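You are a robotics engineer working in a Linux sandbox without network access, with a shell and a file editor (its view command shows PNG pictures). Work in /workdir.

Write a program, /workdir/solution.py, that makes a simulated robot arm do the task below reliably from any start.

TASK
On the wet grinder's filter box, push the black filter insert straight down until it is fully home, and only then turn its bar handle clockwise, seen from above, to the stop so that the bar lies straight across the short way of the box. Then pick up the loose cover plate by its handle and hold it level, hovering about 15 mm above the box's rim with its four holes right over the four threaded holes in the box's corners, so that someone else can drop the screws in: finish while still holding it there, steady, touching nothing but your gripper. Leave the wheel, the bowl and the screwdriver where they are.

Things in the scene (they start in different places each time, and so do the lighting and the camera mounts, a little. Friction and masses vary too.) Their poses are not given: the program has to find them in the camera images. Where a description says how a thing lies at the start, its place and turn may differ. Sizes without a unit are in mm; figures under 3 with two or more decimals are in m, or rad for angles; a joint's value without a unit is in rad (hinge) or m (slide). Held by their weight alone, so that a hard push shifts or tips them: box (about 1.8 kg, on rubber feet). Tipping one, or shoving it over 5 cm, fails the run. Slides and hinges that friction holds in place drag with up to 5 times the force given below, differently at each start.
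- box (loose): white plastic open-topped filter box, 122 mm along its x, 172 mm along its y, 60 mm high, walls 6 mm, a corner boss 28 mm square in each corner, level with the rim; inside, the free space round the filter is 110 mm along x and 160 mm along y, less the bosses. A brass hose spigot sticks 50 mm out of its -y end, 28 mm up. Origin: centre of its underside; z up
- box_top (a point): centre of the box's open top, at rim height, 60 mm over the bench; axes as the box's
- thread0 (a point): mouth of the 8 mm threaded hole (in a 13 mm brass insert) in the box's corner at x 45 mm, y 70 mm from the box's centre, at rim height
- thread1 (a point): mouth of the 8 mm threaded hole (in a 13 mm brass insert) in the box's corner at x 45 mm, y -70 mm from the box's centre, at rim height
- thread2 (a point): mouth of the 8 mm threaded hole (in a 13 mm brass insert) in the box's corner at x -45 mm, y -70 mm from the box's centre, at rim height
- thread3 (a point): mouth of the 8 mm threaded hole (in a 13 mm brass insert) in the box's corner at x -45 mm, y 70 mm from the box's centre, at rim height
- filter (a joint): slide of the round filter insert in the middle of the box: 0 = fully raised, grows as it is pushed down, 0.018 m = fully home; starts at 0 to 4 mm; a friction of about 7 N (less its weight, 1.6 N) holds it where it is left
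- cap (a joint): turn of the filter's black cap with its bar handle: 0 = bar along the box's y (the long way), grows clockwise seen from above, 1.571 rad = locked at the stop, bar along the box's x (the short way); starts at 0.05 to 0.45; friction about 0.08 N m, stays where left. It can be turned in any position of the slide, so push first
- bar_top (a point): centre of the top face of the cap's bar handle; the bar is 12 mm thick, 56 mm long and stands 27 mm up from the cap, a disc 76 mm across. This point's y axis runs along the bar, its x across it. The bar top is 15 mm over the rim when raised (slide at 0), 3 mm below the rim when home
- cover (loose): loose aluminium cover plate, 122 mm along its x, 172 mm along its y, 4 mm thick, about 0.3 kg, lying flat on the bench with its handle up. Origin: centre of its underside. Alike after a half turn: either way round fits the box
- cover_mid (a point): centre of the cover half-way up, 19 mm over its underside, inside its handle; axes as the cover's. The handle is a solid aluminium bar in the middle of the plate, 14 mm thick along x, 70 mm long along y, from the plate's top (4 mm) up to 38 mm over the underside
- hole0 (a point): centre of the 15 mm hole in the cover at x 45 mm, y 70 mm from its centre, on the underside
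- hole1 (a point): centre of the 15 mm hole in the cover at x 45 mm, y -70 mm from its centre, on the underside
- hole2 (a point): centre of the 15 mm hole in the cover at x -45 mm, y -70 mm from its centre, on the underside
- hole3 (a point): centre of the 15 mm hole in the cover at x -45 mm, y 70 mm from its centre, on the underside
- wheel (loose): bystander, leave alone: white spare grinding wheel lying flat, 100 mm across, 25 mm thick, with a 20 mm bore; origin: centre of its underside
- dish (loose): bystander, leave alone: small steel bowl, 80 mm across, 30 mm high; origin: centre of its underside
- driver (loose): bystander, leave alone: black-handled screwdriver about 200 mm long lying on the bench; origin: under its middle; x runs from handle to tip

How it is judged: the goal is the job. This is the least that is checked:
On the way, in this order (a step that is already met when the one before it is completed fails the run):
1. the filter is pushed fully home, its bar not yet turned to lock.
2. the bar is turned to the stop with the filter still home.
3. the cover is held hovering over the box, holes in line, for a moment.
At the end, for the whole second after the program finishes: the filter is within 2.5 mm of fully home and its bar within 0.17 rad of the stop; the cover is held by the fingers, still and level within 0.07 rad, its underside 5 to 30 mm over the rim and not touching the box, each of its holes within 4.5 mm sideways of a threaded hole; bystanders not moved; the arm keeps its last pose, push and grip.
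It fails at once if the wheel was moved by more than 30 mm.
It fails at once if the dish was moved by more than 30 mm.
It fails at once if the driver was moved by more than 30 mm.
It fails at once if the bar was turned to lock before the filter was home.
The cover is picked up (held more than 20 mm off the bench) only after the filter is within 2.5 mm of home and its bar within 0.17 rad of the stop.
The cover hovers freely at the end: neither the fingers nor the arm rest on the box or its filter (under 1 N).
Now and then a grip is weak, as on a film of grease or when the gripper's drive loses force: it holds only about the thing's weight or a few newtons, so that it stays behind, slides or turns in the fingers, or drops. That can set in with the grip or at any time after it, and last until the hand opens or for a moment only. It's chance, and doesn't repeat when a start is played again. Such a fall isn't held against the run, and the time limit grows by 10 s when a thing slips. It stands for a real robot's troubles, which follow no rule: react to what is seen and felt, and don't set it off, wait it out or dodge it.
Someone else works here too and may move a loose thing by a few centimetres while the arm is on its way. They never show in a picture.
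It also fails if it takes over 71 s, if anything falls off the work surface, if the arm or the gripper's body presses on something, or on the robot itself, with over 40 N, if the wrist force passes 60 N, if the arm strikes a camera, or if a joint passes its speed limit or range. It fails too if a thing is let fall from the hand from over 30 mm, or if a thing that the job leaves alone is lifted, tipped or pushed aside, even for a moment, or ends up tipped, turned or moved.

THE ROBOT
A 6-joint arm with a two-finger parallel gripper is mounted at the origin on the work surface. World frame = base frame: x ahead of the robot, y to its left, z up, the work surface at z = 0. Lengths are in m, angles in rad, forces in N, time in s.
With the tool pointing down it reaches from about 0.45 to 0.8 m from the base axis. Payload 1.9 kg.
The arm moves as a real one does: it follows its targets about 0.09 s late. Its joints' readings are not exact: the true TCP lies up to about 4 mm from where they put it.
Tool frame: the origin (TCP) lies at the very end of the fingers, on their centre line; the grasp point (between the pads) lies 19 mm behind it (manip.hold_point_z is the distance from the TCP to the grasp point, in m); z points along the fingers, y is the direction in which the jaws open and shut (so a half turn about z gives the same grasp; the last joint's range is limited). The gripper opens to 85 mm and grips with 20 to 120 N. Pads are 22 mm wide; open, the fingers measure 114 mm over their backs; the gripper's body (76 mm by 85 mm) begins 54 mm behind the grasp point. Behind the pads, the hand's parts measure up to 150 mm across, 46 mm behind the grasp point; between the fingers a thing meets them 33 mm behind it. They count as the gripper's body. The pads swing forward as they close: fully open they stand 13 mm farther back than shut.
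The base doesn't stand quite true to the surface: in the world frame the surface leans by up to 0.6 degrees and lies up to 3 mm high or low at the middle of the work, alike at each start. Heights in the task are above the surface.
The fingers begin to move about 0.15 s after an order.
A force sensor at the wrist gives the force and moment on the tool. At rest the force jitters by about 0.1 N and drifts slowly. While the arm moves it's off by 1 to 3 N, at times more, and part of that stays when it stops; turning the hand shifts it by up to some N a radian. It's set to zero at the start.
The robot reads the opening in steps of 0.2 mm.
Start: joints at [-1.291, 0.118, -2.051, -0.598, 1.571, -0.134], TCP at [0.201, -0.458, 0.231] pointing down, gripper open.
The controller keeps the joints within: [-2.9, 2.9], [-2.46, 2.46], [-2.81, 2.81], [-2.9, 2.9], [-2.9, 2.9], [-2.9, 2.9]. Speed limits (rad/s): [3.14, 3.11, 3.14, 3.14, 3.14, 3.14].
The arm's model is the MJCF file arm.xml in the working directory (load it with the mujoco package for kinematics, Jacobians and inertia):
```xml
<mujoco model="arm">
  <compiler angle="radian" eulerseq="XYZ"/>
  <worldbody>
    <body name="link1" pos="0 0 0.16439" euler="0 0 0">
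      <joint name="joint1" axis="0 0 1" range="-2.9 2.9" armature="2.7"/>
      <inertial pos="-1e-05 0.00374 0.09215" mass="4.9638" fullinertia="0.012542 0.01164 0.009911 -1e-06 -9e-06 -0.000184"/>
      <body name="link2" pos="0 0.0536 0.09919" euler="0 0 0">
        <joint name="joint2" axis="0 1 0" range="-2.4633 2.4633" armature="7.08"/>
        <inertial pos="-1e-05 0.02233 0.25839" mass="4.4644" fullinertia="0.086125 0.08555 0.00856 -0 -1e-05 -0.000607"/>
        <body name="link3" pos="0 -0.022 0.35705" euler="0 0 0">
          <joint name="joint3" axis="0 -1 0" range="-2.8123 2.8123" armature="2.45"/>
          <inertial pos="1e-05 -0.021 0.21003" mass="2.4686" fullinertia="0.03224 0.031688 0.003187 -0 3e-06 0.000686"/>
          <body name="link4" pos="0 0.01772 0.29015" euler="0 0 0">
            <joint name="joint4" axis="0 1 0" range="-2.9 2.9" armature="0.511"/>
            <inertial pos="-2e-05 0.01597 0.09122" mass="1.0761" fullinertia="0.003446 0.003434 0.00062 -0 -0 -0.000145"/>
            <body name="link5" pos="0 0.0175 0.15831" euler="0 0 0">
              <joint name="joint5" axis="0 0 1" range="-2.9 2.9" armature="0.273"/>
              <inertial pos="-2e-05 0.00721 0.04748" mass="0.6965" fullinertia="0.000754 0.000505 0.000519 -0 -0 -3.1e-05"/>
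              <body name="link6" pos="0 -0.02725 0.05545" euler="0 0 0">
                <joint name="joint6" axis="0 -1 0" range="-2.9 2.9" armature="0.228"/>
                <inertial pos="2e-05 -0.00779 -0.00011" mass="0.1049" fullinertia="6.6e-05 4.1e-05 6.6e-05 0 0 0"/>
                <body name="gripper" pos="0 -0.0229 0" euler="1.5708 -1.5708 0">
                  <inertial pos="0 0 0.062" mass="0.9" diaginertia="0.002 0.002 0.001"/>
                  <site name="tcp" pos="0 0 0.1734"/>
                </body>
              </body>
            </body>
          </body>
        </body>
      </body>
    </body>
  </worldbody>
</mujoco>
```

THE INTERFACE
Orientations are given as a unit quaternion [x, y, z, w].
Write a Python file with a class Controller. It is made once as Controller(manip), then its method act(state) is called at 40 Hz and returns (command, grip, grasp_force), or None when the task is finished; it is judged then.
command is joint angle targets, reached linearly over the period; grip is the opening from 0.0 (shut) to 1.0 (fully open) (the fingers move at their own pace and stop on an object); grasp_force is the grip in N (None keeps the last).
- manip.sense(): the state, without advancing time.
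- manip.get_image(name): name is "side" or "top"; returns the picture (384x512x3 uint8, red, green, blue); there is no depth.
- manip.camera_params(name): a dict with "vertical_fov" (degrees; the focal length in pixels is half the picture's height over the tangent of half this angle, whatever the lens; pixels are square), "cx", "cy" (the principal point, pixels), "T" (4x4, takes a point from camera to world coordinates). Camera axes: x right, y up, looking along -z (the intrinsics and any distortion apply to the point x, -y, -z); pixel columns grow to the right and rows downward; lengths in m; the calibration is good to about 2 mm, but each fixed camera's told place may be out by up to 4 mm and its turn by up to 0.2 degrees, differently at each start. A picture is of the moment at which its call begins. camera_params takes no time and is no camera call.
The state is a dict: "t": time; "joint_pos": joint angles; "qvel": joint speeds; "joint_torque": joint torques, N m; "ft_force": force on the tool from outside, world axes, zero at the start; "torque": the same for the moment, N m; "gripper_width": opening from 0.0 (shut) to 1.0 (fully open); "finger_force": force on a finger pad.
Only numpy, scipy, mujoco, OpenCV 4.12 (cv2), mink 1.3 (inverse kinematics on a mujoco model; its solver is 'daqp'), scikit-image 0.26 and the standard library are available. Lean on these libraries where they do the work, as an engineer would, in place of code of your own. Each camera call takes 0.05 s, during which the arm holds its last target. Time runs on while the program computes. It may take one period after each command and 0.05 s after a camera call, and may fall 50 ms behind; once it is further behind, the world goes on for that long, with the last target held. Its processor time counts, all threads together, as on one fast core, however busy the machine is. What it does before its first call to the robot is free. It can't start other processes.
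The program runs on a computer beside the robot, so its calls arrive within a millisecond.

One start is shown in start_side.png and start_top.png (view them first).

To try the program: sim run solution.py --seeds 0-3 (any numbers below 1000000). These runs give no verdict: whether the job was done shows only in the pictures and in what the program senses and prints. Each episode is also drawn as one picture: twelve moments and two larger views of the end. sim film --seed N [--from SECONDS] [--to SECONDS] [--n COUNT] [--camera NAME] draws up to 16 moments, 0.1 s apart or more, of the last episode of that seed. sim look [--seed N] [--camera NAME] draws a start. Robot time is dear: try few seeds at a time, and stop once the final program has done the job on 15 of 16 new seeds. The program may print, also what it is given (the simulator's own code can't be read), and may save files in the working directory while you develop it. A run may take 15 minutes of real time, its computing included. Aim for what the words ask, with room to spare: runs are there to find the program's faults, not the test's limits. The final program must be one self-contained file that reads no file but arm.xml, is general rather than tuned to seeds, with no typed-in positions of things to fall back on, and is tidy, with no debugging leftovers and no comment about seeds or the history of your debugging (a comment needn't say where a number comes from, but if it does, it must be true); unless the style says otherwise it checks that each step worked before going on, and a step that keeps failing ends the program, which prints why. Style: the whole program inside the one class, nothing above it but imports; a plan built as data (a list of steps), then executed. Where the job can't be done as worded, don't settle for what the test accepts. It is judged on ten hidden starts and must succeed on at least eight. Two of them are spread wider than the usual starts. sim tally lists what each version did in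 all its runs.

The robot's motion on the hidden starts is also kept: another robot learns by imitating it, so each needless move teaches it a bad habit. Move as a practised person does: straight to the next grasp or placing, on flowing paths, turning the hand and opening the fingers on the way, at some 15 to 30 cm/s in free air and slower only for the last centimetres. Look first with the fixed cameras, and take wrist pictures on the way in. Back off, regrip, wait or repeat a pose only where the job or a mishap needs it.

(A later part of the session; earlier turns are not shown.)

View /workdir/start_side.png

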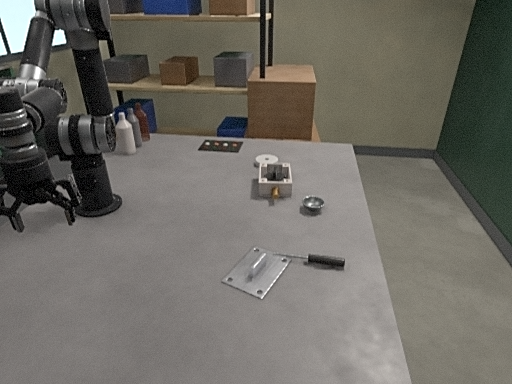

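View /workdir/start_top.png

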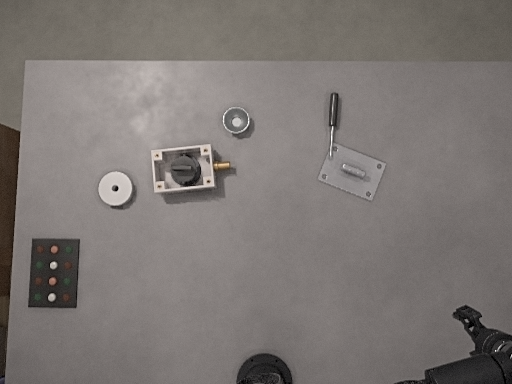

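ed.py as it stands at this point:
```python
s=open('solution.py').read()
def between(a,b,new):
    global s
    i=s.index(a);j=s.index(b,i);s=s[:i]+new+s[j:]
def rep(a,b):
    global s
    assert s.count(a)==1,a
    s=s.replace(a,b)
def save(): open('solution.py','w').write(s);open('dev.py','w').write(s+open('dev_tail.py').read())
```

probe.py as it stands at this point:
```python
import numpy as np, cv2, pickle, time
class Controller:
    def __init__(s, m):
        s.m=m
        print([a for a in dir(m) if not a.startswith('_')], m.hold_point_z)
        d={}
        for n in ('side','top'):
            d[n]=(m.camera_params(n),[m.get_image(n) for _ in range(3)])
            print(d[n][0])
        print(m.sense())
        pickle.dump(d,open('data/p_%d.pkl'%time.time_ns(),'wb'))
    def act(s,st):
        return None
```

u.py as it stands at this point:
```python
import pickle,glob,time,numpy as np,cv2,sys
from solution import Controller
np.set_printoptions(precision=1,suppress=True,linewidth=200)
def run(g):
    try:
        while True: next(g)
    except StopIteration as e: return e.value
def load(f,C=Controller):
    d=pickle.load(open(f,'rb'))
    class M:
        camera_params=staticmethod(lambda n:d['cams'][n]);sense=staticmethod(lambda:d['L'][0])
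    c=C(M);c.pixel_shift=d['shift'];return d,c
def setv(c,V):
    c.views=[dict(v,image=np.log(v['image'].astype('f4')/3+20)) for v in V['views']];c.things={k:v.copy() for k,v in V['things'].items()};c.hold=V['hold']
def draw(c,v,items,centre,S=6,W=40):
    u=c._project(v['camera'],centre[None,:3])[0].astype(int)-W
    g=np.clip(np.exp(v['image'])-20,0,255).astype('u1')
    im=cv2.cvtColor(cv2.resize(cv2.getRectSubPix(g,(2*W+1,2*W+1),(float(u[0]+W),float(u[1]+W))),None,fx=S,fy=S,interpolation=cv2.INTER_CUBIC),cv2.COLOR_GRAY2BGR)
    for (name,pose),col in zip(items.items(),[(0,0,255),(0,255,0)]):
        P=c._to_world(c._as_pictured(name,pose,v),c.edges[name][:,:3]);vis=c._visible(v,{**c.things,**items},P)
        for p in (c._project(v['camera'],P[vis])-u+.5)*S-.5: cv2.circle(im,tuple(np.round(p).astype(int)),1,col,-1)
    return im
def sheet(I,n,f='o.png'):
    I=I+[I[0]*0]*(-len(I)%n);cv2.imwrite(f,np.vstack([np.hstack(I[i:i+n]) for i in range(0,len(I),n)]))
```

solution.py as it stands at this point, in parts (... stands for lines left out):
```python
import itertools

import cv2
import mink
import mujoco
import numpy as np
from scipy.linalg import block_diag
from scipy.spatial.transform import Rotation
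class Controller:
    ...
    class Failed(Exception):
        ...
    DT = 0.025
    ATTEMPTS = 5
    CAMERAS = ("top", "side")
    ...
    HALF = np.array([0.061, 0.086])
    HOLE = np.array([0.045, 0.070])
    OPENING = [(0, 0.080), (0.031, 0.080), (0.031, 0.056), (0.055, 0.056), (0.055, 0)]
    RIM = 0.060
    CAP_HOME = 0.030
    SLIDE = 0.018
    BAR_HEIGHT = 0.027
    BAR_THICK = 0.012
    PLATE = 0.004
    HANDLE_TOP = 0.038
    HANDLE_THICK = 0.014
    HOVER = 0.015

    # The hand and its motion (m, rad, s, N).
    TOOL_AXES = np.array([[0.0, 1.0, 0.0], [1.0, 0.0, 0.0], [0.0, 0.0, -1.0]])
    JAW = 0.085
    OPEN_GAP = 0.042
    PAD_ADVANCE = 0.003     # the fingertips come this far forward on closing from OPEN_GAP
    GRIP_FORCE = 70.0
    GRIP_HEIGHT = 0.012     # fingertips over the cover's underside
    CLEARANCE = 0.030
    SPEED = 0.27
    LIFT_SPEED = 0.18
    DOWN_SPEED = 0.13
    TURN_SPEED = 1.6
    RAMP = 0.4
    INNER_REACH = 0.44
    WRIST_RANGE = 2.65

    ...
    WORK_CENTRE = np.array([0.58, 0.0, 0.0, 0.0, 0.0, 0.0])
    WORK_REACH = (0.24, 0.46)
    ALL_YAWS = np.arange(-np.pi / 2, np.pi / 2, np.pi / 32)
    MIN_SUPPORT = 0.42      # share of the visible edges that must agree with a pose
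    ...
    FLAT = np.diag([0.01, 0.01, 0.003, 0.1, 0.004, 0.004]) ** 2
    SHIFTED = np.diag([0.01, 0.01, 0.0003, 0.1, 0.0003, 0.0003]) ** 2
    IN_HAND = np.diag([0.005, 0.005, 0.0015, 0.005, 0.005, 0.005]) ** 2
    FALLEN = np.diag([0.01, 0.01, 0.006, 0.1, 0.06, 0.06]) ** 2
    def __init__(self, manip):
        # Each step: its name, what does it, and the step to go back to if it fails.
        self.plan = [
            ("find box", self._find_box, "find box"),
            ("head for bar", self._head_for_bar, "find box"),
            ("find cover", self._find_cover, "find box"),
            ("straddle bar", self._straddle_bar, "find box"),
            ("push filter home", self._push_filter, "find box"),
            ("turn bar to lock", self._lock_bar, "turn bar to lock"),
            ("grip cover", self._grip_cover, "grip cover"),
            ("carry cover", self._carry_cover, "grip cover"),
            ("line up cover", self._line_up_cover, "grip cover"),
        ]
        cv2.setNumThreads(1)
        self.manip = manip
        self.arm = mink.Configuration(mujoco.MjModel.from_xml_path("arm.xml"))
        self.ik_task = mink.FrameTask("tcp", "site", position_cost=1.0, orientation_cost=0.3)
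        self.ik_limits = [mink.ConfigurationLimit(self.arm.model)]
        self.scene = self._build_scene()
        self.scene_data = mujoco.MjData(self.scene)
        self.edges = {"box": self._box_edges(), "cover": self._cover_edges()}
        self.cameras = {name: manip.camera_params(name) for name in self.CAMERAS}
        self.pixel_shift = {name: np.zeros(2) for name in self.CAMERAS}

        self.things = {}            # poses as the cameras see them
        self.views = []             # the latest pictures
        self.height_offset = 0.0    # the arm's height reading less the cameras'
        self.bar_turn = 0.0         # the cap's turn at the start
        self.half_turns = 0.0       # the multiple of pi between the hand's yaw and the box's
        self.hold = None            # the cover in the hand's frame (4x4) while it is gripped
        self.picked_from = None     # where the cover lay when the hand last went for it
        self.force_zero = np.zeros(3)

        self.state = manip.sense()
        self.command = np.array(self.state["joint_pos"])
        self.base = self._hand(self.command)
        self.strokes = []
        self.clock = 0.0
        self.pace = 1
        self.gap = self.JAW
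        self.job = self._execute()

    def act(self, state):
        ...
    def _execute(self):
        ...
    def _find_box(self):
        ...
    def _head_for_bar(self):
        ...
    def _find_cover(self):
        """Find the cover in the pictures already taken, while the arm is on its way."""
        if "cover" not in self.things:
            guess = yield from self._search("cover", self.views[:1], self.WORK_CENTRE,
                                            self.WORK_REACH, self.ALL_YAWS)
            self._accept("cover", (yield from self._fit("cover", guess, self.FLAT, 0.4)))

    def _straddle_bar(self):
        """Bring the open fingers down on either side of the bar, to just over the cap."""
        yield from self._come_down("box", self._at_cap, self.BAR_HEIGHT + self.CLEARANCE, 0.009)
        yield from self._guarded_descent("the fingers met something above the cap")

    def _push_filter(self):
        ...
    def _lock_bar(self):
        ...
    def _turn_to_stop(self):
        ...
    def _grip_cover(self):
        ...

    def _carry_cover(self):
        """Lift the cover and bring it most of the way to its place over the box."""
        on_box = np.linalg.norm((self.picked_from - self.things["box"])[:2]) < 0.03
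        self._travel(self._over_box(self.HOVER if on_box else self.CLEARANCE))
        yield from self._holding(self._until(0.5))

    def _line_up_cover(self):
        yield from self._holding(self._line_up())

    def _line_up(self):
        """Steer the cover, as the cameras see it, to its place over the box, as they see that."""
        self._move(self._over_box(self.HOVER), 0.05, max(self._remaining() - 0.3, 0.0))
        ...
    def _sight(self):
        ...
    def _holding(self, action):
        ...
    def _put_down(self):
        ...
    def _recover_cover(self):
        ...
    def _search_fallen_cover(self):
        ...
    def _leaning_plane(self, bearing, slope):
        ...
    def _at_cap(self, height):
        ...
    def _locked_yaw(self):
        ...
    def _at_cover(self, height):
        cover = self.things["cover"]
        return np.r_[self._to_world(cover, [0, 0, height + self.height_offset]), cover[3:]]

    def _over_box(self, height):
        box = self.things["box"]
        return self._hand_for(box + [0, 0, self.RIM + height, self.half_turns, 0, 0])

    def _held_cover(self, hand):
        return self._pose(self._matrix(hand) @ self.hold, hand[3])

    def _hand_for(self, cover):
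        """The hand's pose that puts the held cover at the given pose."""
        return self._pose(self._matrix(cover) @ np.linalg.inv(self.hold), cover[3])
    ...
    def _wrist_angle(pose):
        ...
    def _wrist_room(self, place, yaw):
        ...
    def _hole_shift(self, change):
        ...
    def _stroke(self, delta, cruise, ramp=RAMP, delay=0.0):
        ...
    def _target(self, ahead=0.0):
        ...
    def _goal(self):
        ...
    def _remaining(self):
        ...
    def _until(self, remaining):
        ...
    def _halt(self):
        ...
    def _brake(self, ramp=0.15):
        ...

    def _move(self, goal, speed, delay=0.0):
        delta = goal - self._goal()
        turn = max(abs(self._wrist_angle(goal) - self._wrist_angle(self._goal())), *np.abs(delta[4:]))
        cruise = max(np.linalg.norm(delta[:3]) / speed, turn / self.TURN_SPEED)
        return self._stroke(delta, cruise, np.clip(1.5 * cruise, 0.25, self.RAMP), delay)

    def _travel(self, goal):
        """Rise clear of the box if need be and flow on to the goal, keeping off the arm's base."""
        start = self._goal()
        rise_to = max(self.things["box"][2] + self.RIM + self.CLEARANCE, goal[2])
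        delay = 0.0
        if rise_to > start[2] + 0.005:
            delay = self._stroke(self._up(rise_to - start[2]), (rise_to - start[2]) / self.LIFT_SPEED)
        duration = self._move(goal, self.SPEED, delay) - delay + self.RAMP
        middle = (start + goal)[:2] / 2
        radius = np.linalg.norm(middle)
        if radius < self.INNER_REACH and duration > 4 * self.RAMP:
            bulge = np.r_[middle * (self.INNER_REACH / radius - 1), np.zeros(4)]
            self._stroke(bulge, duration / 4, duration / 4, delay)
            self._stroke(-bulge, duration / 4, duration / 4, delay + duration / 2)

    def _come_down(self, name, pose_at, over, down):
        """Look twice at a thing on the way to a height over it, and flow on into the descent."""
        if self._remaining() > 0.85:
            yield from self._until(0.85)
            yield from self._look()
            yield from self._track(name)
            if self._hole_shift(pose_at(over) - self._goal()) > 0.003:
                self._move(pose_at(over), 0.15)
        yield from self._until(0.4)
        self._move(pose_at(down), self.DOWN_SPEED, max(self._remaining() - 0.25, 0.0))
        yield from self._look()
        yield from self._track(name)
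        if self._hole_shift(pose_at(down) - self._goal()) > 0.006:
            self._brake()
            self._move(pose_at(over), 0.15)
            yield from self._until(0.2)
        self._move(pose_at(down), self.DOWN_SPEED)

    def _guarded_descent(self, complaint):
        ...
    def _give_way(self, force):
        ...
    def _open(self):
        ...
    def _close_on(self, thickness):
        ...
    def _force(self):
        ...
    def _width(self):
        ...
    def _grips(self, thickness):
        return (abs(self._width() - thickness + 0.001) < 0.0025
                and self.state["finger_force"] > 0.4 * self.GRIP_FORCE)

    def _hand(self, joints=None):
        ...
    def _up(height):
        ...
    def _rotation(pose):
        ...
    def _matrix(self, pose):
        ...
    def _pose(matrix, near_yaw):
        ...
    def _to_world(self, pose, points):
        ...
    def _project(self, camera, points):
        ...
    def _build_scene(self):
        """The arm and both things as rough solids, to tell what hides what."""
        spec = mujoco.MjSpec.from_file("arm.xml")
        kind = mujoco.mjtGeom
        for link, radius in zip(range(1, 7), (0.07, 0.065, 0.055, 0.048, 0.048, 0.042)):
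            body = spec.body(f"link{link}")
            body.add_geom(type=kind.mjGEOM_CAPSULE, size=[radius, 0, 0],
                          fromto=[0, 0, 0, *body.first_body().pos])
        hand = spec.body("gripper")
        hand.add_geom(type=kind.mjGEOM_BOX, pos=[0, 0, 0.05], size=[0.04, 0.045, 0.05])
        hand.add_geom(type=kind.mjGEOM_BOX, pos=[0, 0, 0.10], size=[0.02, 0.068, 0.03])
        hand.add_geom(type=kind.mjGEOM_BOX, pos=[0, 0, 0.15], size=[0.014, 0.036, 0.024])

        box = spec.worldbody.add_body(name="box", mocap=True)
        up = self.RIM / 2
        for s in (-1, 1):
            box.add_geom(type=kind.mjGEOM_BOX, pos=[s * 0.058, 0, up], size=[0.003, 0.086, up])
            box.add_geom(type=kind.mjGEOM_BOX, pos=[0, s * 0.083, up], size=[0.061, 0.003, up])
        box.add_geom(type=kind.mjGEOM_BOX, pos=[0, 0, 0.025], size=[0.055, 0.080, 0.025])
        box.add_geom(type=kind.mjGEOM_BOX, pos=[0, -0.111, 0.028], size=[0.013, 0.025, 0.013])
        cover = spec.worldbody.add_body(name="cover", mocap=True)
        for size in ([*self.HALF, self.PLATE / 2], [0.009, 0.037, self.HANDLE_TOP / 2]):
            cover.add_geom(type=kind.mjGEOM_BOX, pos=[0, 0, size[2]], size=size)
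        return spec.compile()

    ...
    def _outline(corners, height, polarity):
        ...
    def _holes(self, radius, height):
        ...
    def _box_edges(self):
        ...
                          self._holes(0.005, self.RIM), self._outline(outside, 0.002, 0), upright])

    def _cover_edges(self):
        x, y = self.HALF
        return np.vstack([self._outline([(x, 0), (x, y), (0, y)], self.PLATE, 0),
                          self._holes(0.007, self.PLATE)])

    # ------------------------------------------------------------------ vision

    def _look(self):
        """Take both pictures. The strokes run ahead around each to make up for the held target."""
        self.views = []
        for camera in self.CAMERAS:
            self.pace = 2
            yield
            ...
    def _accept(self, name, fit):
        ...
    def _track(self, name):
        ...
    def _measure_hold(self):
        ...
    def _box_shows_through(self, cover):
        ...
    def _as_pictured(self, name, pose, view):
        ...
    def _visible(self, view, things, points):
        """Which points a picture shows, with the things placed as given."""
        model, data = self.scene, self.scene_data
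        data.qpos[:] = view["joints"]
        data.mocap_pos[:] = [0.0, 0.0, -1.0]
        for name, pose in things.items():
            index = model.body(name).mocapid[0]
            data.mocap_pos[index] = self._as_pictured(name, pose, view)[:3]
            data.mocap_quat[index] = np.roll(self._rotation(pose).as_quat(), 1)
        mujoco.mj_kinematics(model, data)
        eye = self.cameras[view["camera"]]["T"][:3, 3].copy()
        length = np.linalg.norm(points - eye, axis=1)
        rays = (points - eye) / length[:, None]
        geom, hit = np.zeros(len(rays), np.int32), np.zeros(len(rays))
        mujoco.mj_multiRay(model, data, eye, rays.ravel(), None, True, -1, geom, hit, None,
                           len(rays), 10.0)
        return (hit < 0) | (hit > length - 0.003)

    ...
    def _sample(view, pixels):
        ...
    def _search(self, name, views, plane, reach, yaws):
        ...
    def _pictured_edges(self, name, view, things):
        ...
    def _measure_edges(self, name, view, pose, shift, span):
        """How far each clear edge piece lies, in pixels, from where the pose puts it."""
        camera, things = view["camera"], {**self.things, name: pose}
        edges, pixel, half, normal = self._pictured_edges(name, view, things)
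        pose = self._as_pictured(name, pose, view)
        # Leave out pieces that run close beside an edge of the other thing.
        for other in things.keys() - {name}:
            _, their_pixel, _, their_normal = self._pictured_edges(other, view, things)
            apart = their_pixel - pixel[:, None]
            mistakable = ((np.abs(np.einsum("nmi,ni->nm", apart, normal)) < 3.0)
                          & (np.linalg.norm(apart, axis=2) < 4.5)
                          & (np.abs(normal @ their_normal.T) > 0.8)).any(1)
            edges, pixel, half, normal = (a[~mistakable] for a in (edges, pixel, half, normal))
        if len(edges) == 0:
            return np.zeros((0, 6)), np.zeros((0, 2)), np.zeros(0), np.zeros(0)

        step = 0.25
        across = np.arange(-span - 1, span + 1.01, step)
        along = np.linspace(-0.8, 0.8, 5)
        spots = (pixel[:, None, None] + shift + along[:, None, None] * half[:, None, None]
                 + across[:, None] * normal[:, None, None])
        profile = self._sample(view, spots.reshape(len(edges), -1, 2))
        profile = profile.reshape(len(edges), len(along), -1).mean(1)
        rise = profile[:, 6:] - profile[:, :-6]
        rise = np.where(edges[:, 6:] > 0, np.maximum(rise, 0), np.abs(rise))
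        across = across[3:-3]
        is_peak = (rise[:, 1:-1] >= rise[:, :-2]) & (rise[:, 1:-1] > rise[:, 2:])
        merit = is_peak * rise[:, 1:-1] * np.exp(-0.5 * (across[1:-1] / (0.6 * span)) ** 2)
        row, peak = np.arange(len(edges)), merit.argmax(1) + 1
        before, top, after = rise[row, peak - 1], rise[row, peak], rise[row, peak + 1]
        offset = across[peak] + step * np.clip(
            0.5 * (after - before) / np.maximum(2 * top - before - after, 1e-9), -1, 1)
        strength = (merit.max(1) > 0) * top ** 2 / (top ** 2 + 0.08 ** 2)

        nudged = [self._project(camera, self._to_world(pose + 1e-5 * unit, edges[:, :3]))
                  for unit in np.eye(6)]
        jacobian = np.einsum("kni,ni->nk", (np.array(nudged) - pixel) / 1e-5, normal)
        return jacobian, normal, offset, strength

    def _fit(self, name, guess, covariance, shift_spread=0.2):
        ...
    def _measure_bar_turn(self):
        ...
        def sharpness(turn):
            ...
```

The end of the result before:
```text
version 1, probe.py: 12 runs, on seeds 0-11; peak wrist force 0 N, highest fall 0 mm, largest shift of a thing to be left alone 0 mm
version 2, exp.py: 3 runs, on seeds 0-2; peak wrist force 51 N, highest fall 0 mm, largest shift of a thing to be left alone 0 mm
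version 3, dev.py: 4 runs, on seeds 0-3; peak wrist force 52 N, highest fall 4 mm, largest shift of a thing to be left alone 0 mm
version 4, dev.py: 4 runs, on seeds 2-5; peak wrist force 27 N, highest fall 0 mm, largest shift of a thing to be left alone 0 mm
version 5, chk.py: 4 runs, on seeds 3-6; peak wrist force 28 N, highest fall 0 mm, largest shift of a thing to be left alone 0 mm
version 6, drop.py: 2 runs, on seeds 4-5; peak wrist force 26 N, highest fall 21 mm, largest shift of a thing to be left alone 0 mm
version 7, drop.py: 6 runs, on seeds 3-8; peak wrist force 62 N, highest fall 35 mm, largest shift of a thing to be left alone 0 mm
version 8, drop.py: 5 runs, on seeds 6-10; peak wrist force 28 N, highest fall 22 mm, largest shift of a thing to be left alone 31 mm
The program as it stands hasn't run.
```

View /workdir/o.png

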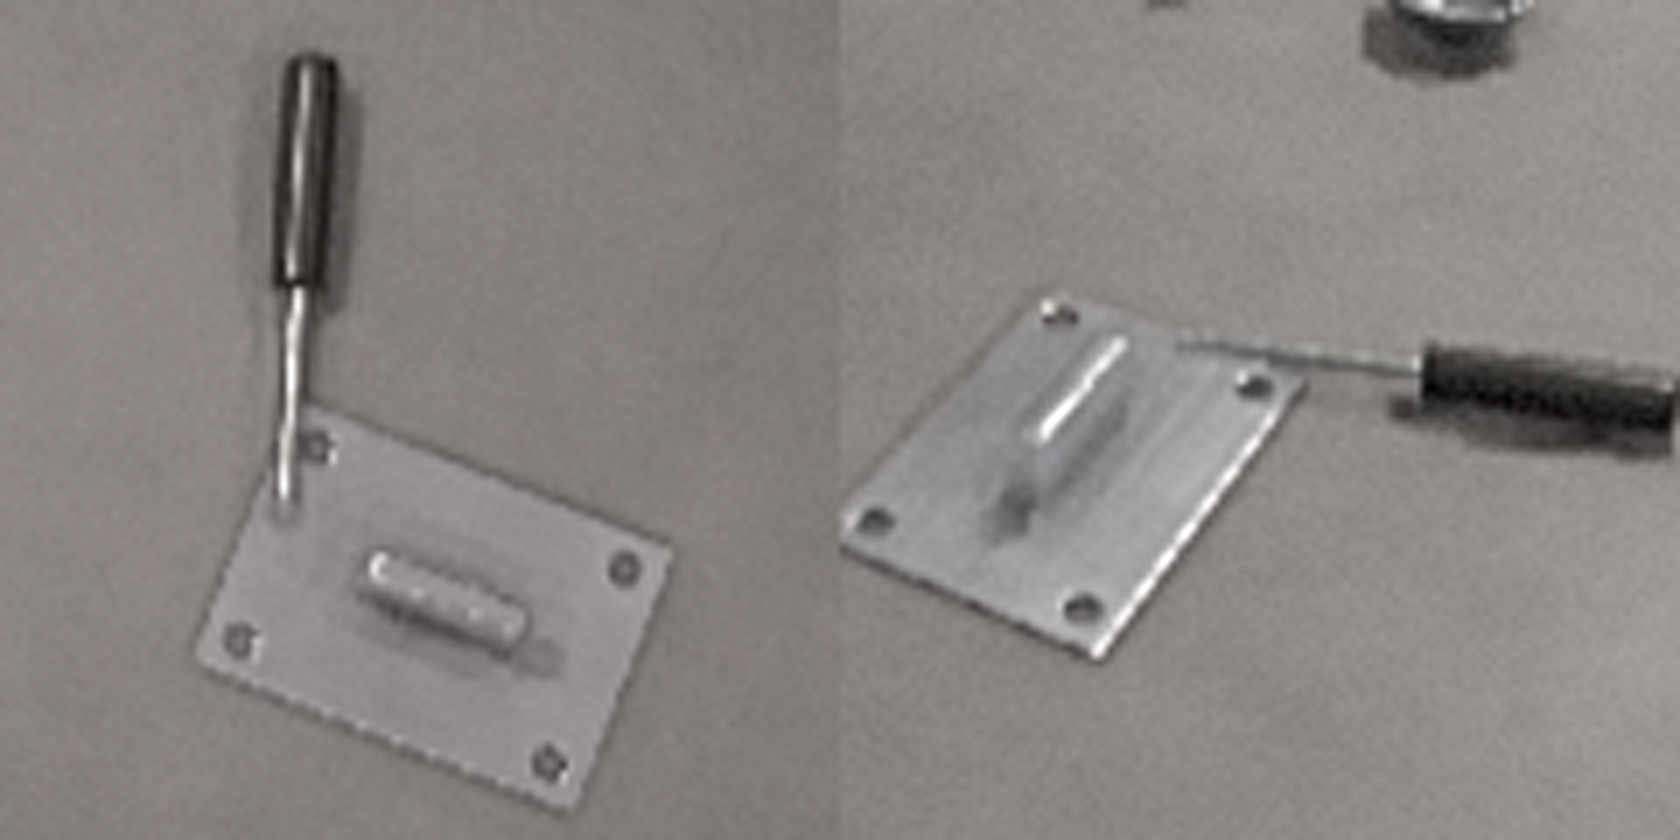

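```bash
cd /workdir; mkdir -p lk; for s in $(seq 100 159); do p=$(sim look --seed $s --camera top | sed 's/picture: //'); mv $p lk/$s.png; done; python - <<'E'
import cv2,numpy as np
I=[]
for s in range(100,160):
    a=cv2.imread(f'lk/{s}.png')
    if s==100:print(a.shape)
    a=cv2.resize(a,(512,384))[70:270,80:410].copy();cv2.putText(a,str(s),(2,195),0,.6,(0,255,255),2);I.append(a)
cv2.imwrite('o.png',np.vstack([np.hstack(I[i:i+6]) for i in range(0,60,6)]))
E
```

View /workdir/o.png

```text
(384, 512, 3)
```

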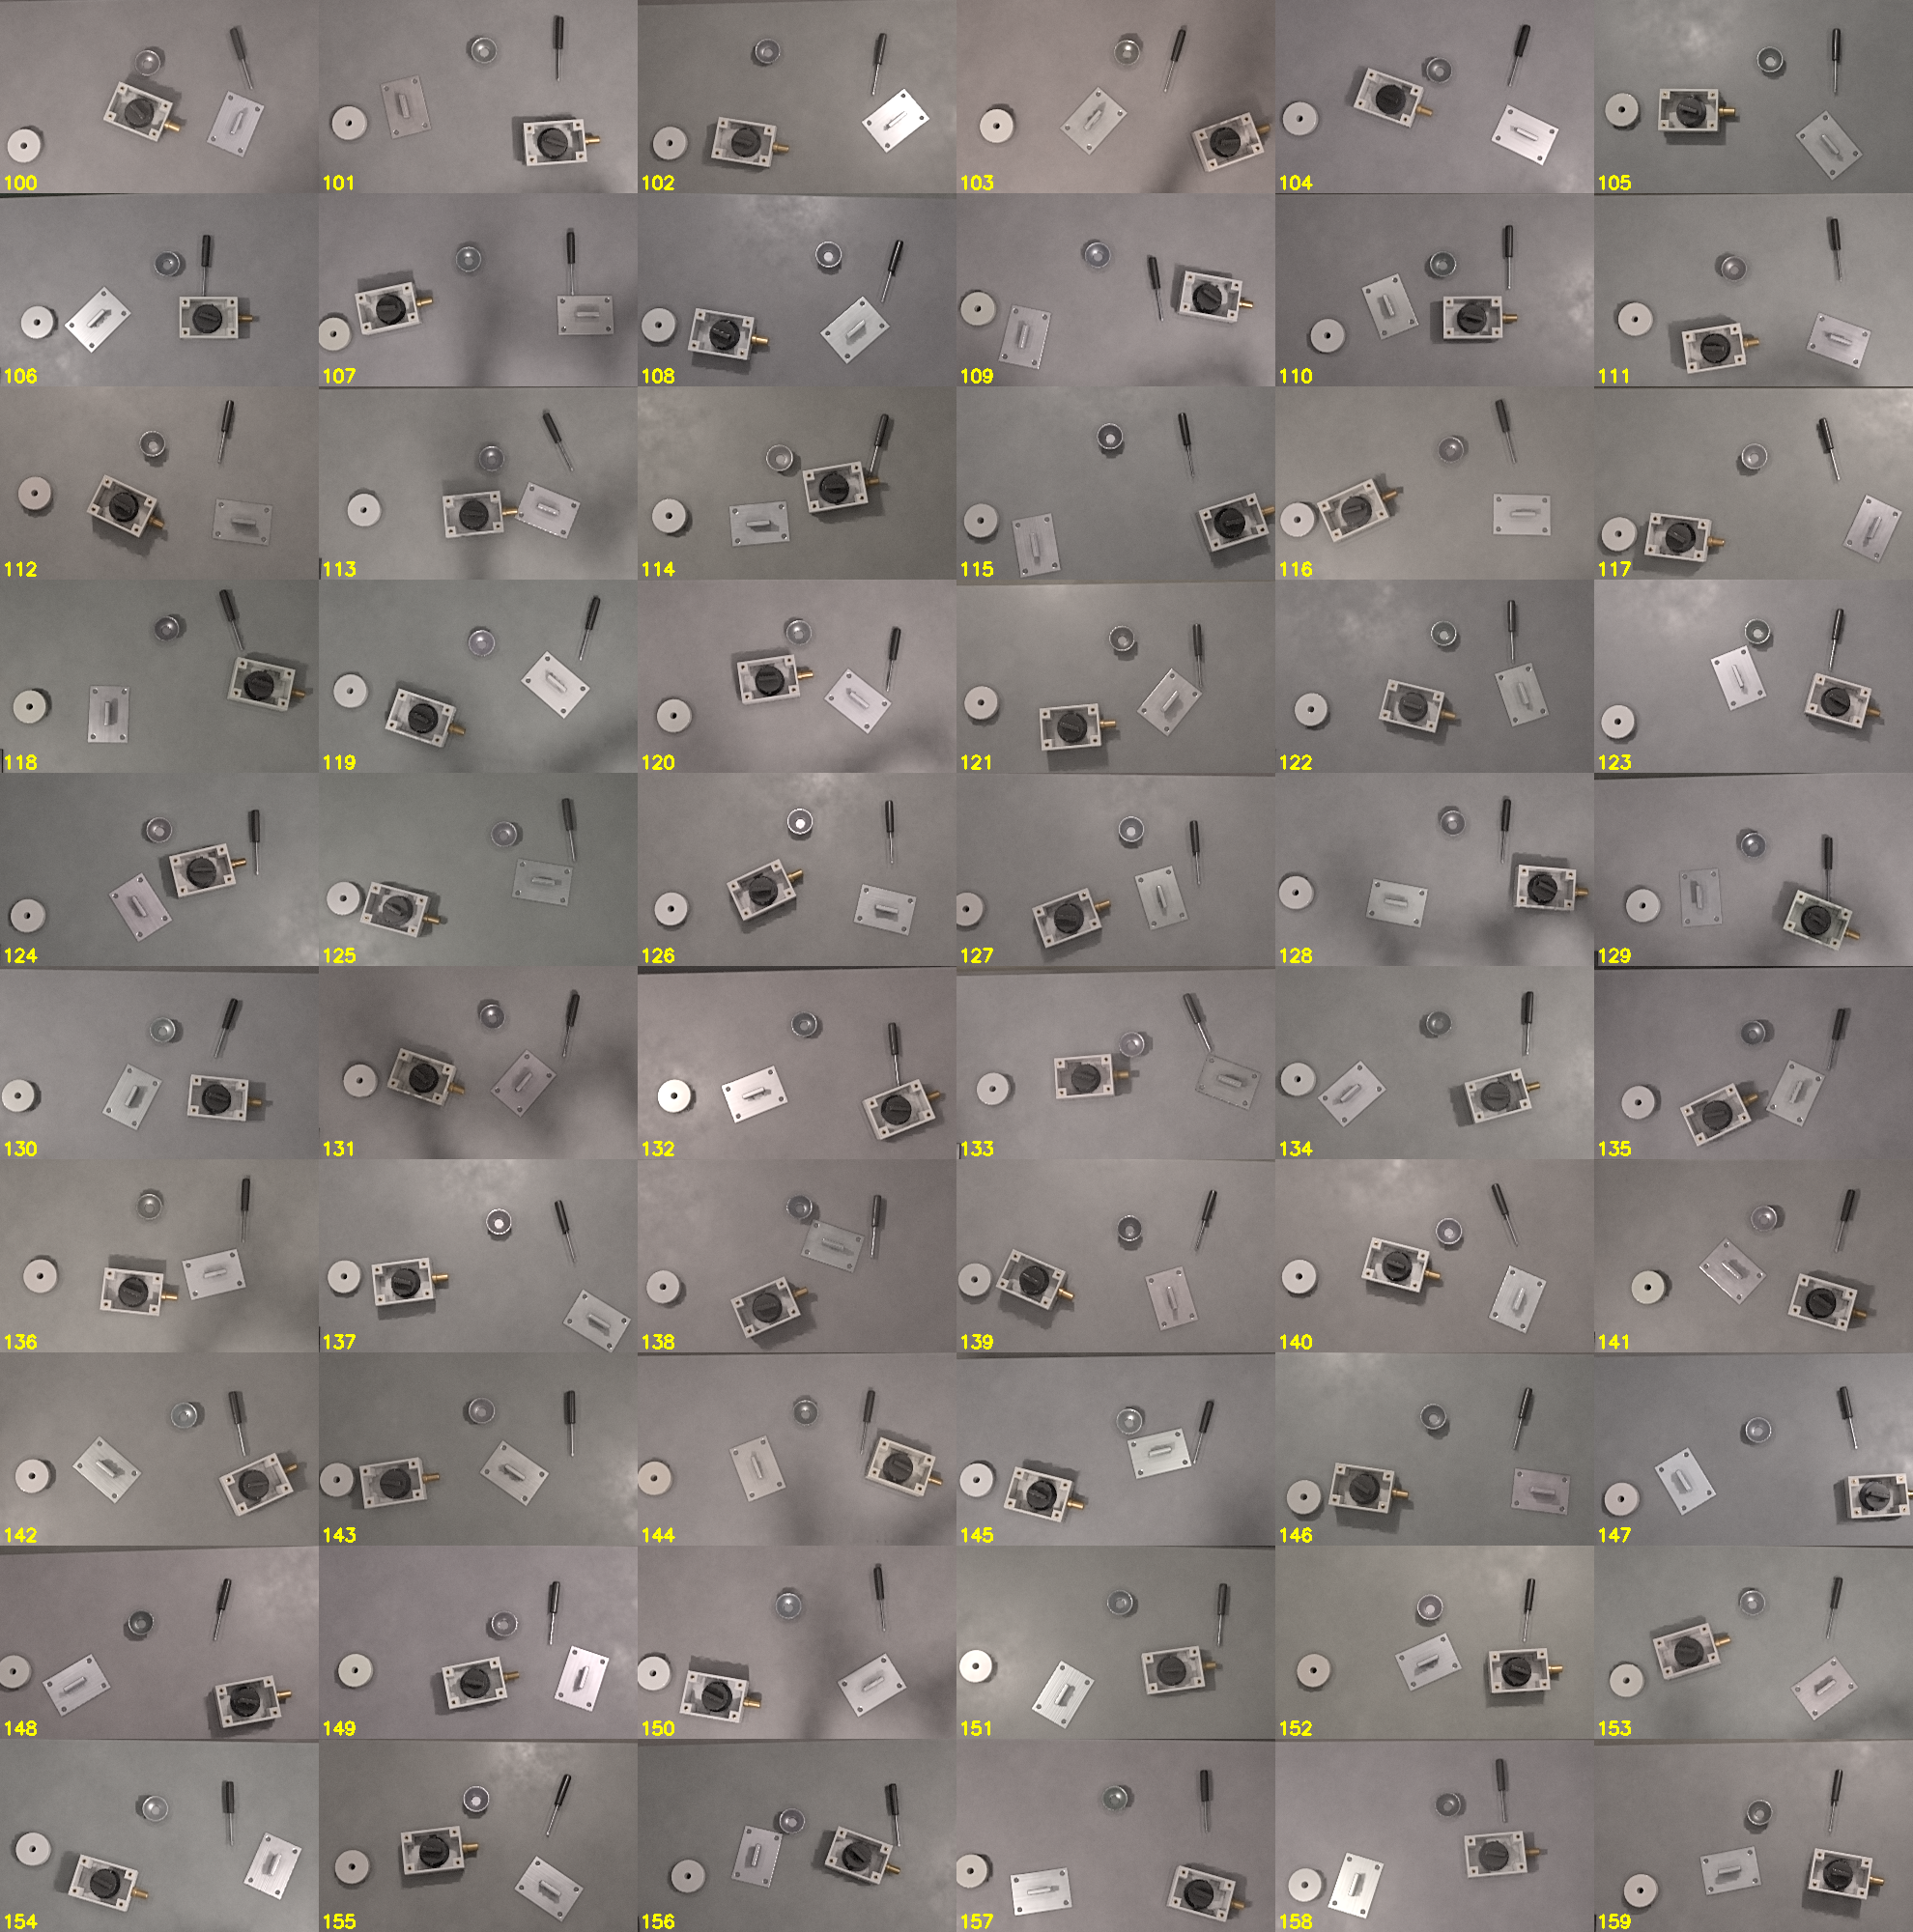

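```bash
cd /workdir; python - <<'E'
from ed import *
rep('import itertools\n','import contextlib\nimport itertools\n')
rep('''            ("straddle bar",''','''            ("find bystanders", self._find_bystanders, "find box"),
            ("straddle bar",''')
rep('''    HOVER = 0.015
''','''    HOVER = 0.015
    # What things cover, seen from above, as discs (x, y, radius); the driver's shaft is along y.
    FOOTPRINTS = {
        "wheel": [(0, 0, 0.050)],
        "dish": [(0, 0, 0.040)],
        "driver": ([(0, y, 0.013) for y in np.linspace(-0.04, 0.04, 7)]
                   + [(0, y, 0.004) for y in np.linspace(0.055, 0.148, 14)]),
        "box": ([(0, y, 0.014) for y in np.linspace(-0.125, -0.095, 4)]
                + [(x, y, 0.02) for x in np.linspace(-0.044, 0.044, 5)
                   for y in np.linspace(-0.069, 0.069, 7)]),
    }
''')
rep('''{"box": self._box_edges(), "cover": self._cover_edges()}''','''{"box": self._box_edges(), "cover": self._cover_edges(),
                      "driver": self._driver_edges(), "wheel": self._disc_edges(0.050, 0.025, 1),
                      "dish": self._disc_edges(0.039, 0.030, 0)}''')
rep('''        self.views = []             # the latest''','''        self.bystanders = {}        # poses of those that lie near the cover
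        self.views = []             # the latest''')
rep('''    def _straddle_bar(self):''','''    def _find_bystanders(self):
        """Note, from the same pictures, which bystanders lie near the cover and how."""
        for name, yaws in (("wheel", [0.0]), ("dish", [0.0]), ("driver", self.ALL_YAWS[::2])):
            if name in self.bystanders:
                continue
            guess = yield from self._search(name, self.views[:1], self.things["cover"],
                                            (0.3, 0.3), yaws)
            fits = []
            for flip in (0.0, np.pi):
                fits.append((yield from self._fit(name, guess + [0, 0, 0, flip, 0, 0], self.FLAT)))
            best = max(fits, key=lambda fit: fit["support"])
            if best["support"] > self.MIN_SUPPORT:
                self.bystanders[name] = best["pose"]

    def _straddle_bar(self):''')
between('        on_box = np.linalg.norm((self.picked_from','    def _line_up_cover','''        slide, delay = self._way_clear(self.picked_from), 0.0
        if slide.any():
            delay = self._move(self._goal() + slide + self._up(0.001), 0.08)
            self.picked_from = self.picked_from + slide
        on_box = np.linalg.norm((self.picked_from - self.things["box"])[:2]) < 0.03
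        self._travel(self._over_box(self.HOVER if on_box else self.CLEARANCE), delay)
        yield from self._holding(self._until(0.5))

''')
rep('''    def _held_cover(self, hand):''','''    def _way_clear(self, cover):
        """The shortest slide along the bench after which the cover can rise without catching on
        anything: the driver's shaft, the dish's rim and the spigot may all overhang it."""
        if cover[2] > self.things["box"][2] + 0.012:
            return np.zeros(6)
        centres, radii = [], []
        for name, pose in {"box": self.things["box"], **self.bystanders}.items():
            discs = np.array(self.FOOTPRINTS[name])
            centres.extend(self._to_world(pose, discs * [1, 1, 0]) - cover[:3])
            radii.extend(discs[:, 2])
        lengths, headings = np.arange(0.0, 0.07, 0.003), np.radians(np.arange(0, 360, 15))
        slides = lengths[:, None, None] * np.c_[np.cos(headings), np.sin(headings), 0 * headings]
        local = (np.array(centres) - slides[:, :, None]) @ self._rotation(cover).as_matrix()
        beyond = np.abs(local[..., :2]) - self.HALF
        gaps = (np.linalg.norm(np.maximum(beyond, 0), axis=-1)
                + np.minimum(beyond.max(-1), 0) - radii)
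        if gaps[0].min() > 0.009:
            return np.zeros(6)
        harmless = np.logical_and.accumulate((gaps > np.minimum(gaps[0], 0.008) - 0.001).all(-1))
        merit = np.where(harmless, np.minimum(gaps.min(-1), 0.013) - 0.05 * lengths[:, None], -1)
        return np.r_[slides.reshape(-1, 3)[merit.argmax()], np.zeros(3)]

    def _held_cover(self, hand):''')
rep('def _travel(self, goal):','def _travel(self, goal, delay=0.0):')
between('        rise_to = max(self.things','        duration = ','''        rise = max(self.things["box"][2] + self.RIM + self.CLEARANCE, goal[2]) - start[2]
        if rise > 0.005:
            delay = self._stroke(self._up(rise), rise / self.LIFT_SPEED, delay=delay)
''')
between('        if self._remaining() > 0.85:','        yield from self._until(0.4)','''        if self._remaining() > 0.65:
            yield from self._until(0.72)
            yield from self._look()
            with contextlib.suppress(self.Failed):      # the second look decides
                yield from self._track(name)
            if self._hole_shift(pose_at(over) - self._goal()) > 0.003:
                self._move(pose_at(over), 0.15)
''')
rep('range(45)','range(30)')
rep('0.4 * self.GRIP_FORCE','0.6 * self.GRIP_FORCE')
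rep('# the fingertips come this far forward on closing from OPEN_GAP','# about how far the fingertips come forward on closing')
rep('''    # ------------------------------------------------------------------ vision
''','''    def _disc_edges(self, radius, height, polarity):
        turn = np.linspace(0, np.pi / 2, 7)
        return self._outline(radius * np.c_[np.cos(turn), np.sin(turn)], height, polarity)

    def _driver_edges(self):
        """The screwdriver, with its origin under the middle of its dark handle."""
        handle = self._outline([(0, 0.049), (0.0125, 0.049), (0.0125, 0)], 0.013, 1)
        shaft = self._outline([(0.0035, 0.055), (0.0035, 0.145)], 0.012, 0)
        return np.vstack([handle, shaft[shaft[:, 1] > 0]])

    # ------------------------------------------------------------------ vision
''')
rep('''        for name, pose in things.items():
            index = model.body(name).mocapid[0]
''','''        for name in things.keys() & {"box", "cover"}:
            index, pose = model.body(name).mocapid[0], things[name]
''')
rep('The arm and both things as rough','The arm, the box and the cover as rough')
rep('an edge of the other thing','an edge of another thing')
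save()
E
sim run probe.py --seeds 138 >/dev/null;  for s in 145 156 113 121 125; do sim run probe.py --seeds $s >/dev/null; done
cat > t9.py <<'E'
from u import *
q0=np.array([-1.291, 0.118, -2.051, -0.598, 1.571, -0.134])
I=[]
class C(Controller):
    def _fit(s,n,*a):
        r=yield from super()._fit(n,*a);s.R.append('%s %.2f'%(n,r['support']));return r
for f in sorted(glob.glob('data/p_*')):
    d=pickle.load(open(f,'rb'))
    class M:
        camera_params=staticmethod(lambda n:d[n][0]);sense=staticmethod(lambda:dict(joint_pos=q0));get_image=staticmethod(lambda n:d[n][1][0])
    c=C(M);c.R=[];run(c._find_box());run(c._find_cover());t=time.process_time();n=sum(1 for _ in c._find_bystanders());t=time.process_time()-t
    t1=time.process_time();w=c._way_clear(c.things['cover']);print(c.R[2:],n,round(t,2),w[:2]*1e3,round(time.process_time()-t1,3))
    S=2;im=cv2.resize(d['top'][1][0][...,::-1],None,fx=S,fy=S,interpolation=cv2.INTER_CUBIC)
    for n,p in {'box':c.things['box'],**c.bystanders}.items():
        for x,y,r in c.FOOTPRINTS[n][::1 if n!='box' else 3]:
            z=dict(box=.028,dish=.03,wheel=.025,driver=.012)[n];u=(c._project('top',c._to_world(p,[x,y,z]))+.5)*S-.5
            cv2.circle(im,tuple(np.round(u*16).astype(int)),int(r/.0029*S*16),(0,0,255),1,cv2.LINE_AA,4)
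    if w.any():
        for u in c._project('top',c._to_world(c.things['cover']+w,c.edges['cover'][:,:3]))*S: cv2.circle(im,tuple(u.round().astype(int)),1,(0,255,0),-1)
    I.append(im[170:500,160:800])
sheet(I,3)
E
python t9.py
```

View /workdir/o.png

```text
['wheel 0.09', 'wheel 0.09', 'dish 0.62', 'dish 0.62', 'driver 0.40', 'driver 0.65'] 17 0.2 [0. 0.] 0.003
['wheel 0.74', 'wheel 0.74', 'dish 0.65', 'dish 0.65', 'driver 0.21', 'driver 0.18'] 17 0.2 [0. 0.] 0.002
['wheel 0.18', 'wheel 0.18', 'dish 0.68', 'dish 0.68', 'driver 0.45', 'driver 0.80'] 17 0.2 [0. 0.] 0.003
['wheel 0.82', 'wheel 0.82', 'dish 0.61', 'dish 0.61', 'driver 0.49', 'driver 0.38'] 17 0.2 [0. 0.] 0.003
['wheel 0.09', 'wheel 0.09', 'dish 0.54', 'dish 0.54', 'driver 0.58', 'driver 0.40'] 17 0.2 [0. 0.] 0.003
['wheel 0.85', 'wheel 0.85', 'dish 0.68', 'dish 0.68', 'driver 0.19', 'driver 0.18'] 17 0.19 [0. 0.] 0.002
['wheel 0.11', 'wheel 0.11', 'dish 0.12', 'dish 0.12', 'driver 0.42', 'driver 0.56'] 17 0.19 [0. 0.] 0.003
['wheel 0.78', 'wheel 0.78', 'dish 0.65', 'dish 0.65', 'driver 0.38', 'driver 0.38'] 17 0.2 [0. 0.] 0.002
['wheel 0.09', 'wheel 0.09', 'dish 0.59', 'dish 0.59', 'driver 0.38', 'driver 0.58'] 17 0.2 [0. 0.] 0.003
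['wheel 0.84', 'wheel 0.84', 'dish 0.61', 'dish 0.61', 'driver 0.20', 'driver 0.20'] 17 0.21 [0. 0.] 0.002
['wheel 0.13', 'wheel 0.13', 'dish 0.58', 'dish 0.58', 'driver 0.39', 'driver 0.56'] 17 0.21 [0. 0.] 0.003
['wheel 0.16', 'wheel 0.16', 'dish 0.59', 'dish 0.59', 'driver 0.41', 'driver 0.58'] 17 0.22 [-9.  0.] 0.003
['wheel 0.07', 'wheel 0.07', 'dish 0.68', 'dish 0.68', 'driver 0.67', 'driver 0.39'] 17 0.24 [0. 0.] 0.003
['wheel 0.08', 'wheel 0.08', 'dish 0.63', 'dish 0.63', 'driver 0.62', 'driver 0.36'] 17 0.23 [-4.2  4.2] 0.003
['wheel 0.70', 'wheel 0.70', 'dish 0.60', 'dish 0.60', 'driver 0.15', 'driver 0.14'] 17 0.22 [-4.5  7.8] 0.002
['wheel 0.12', 'wheel 0.12', 'dish 0.63', 'dish 0.63', 'driver 0.41', 'driver 0.57'] 17 0.23 [-14.8 -14.8] 0.003
['wheel 0.11', 'wheel 0.11', 'dish 0.66', 'dish 0.66', 'driver 0.34', 'driver 0.61'] 17 0.21 [-2.3  8.7] 0.003
['wheel 0.17', 'wheel 0.17', 'dish 0.69', 'dish 0.69', 'driver 0.35', 'driver 0.60'] 17 0.23 [0. 0.] 0.003
```

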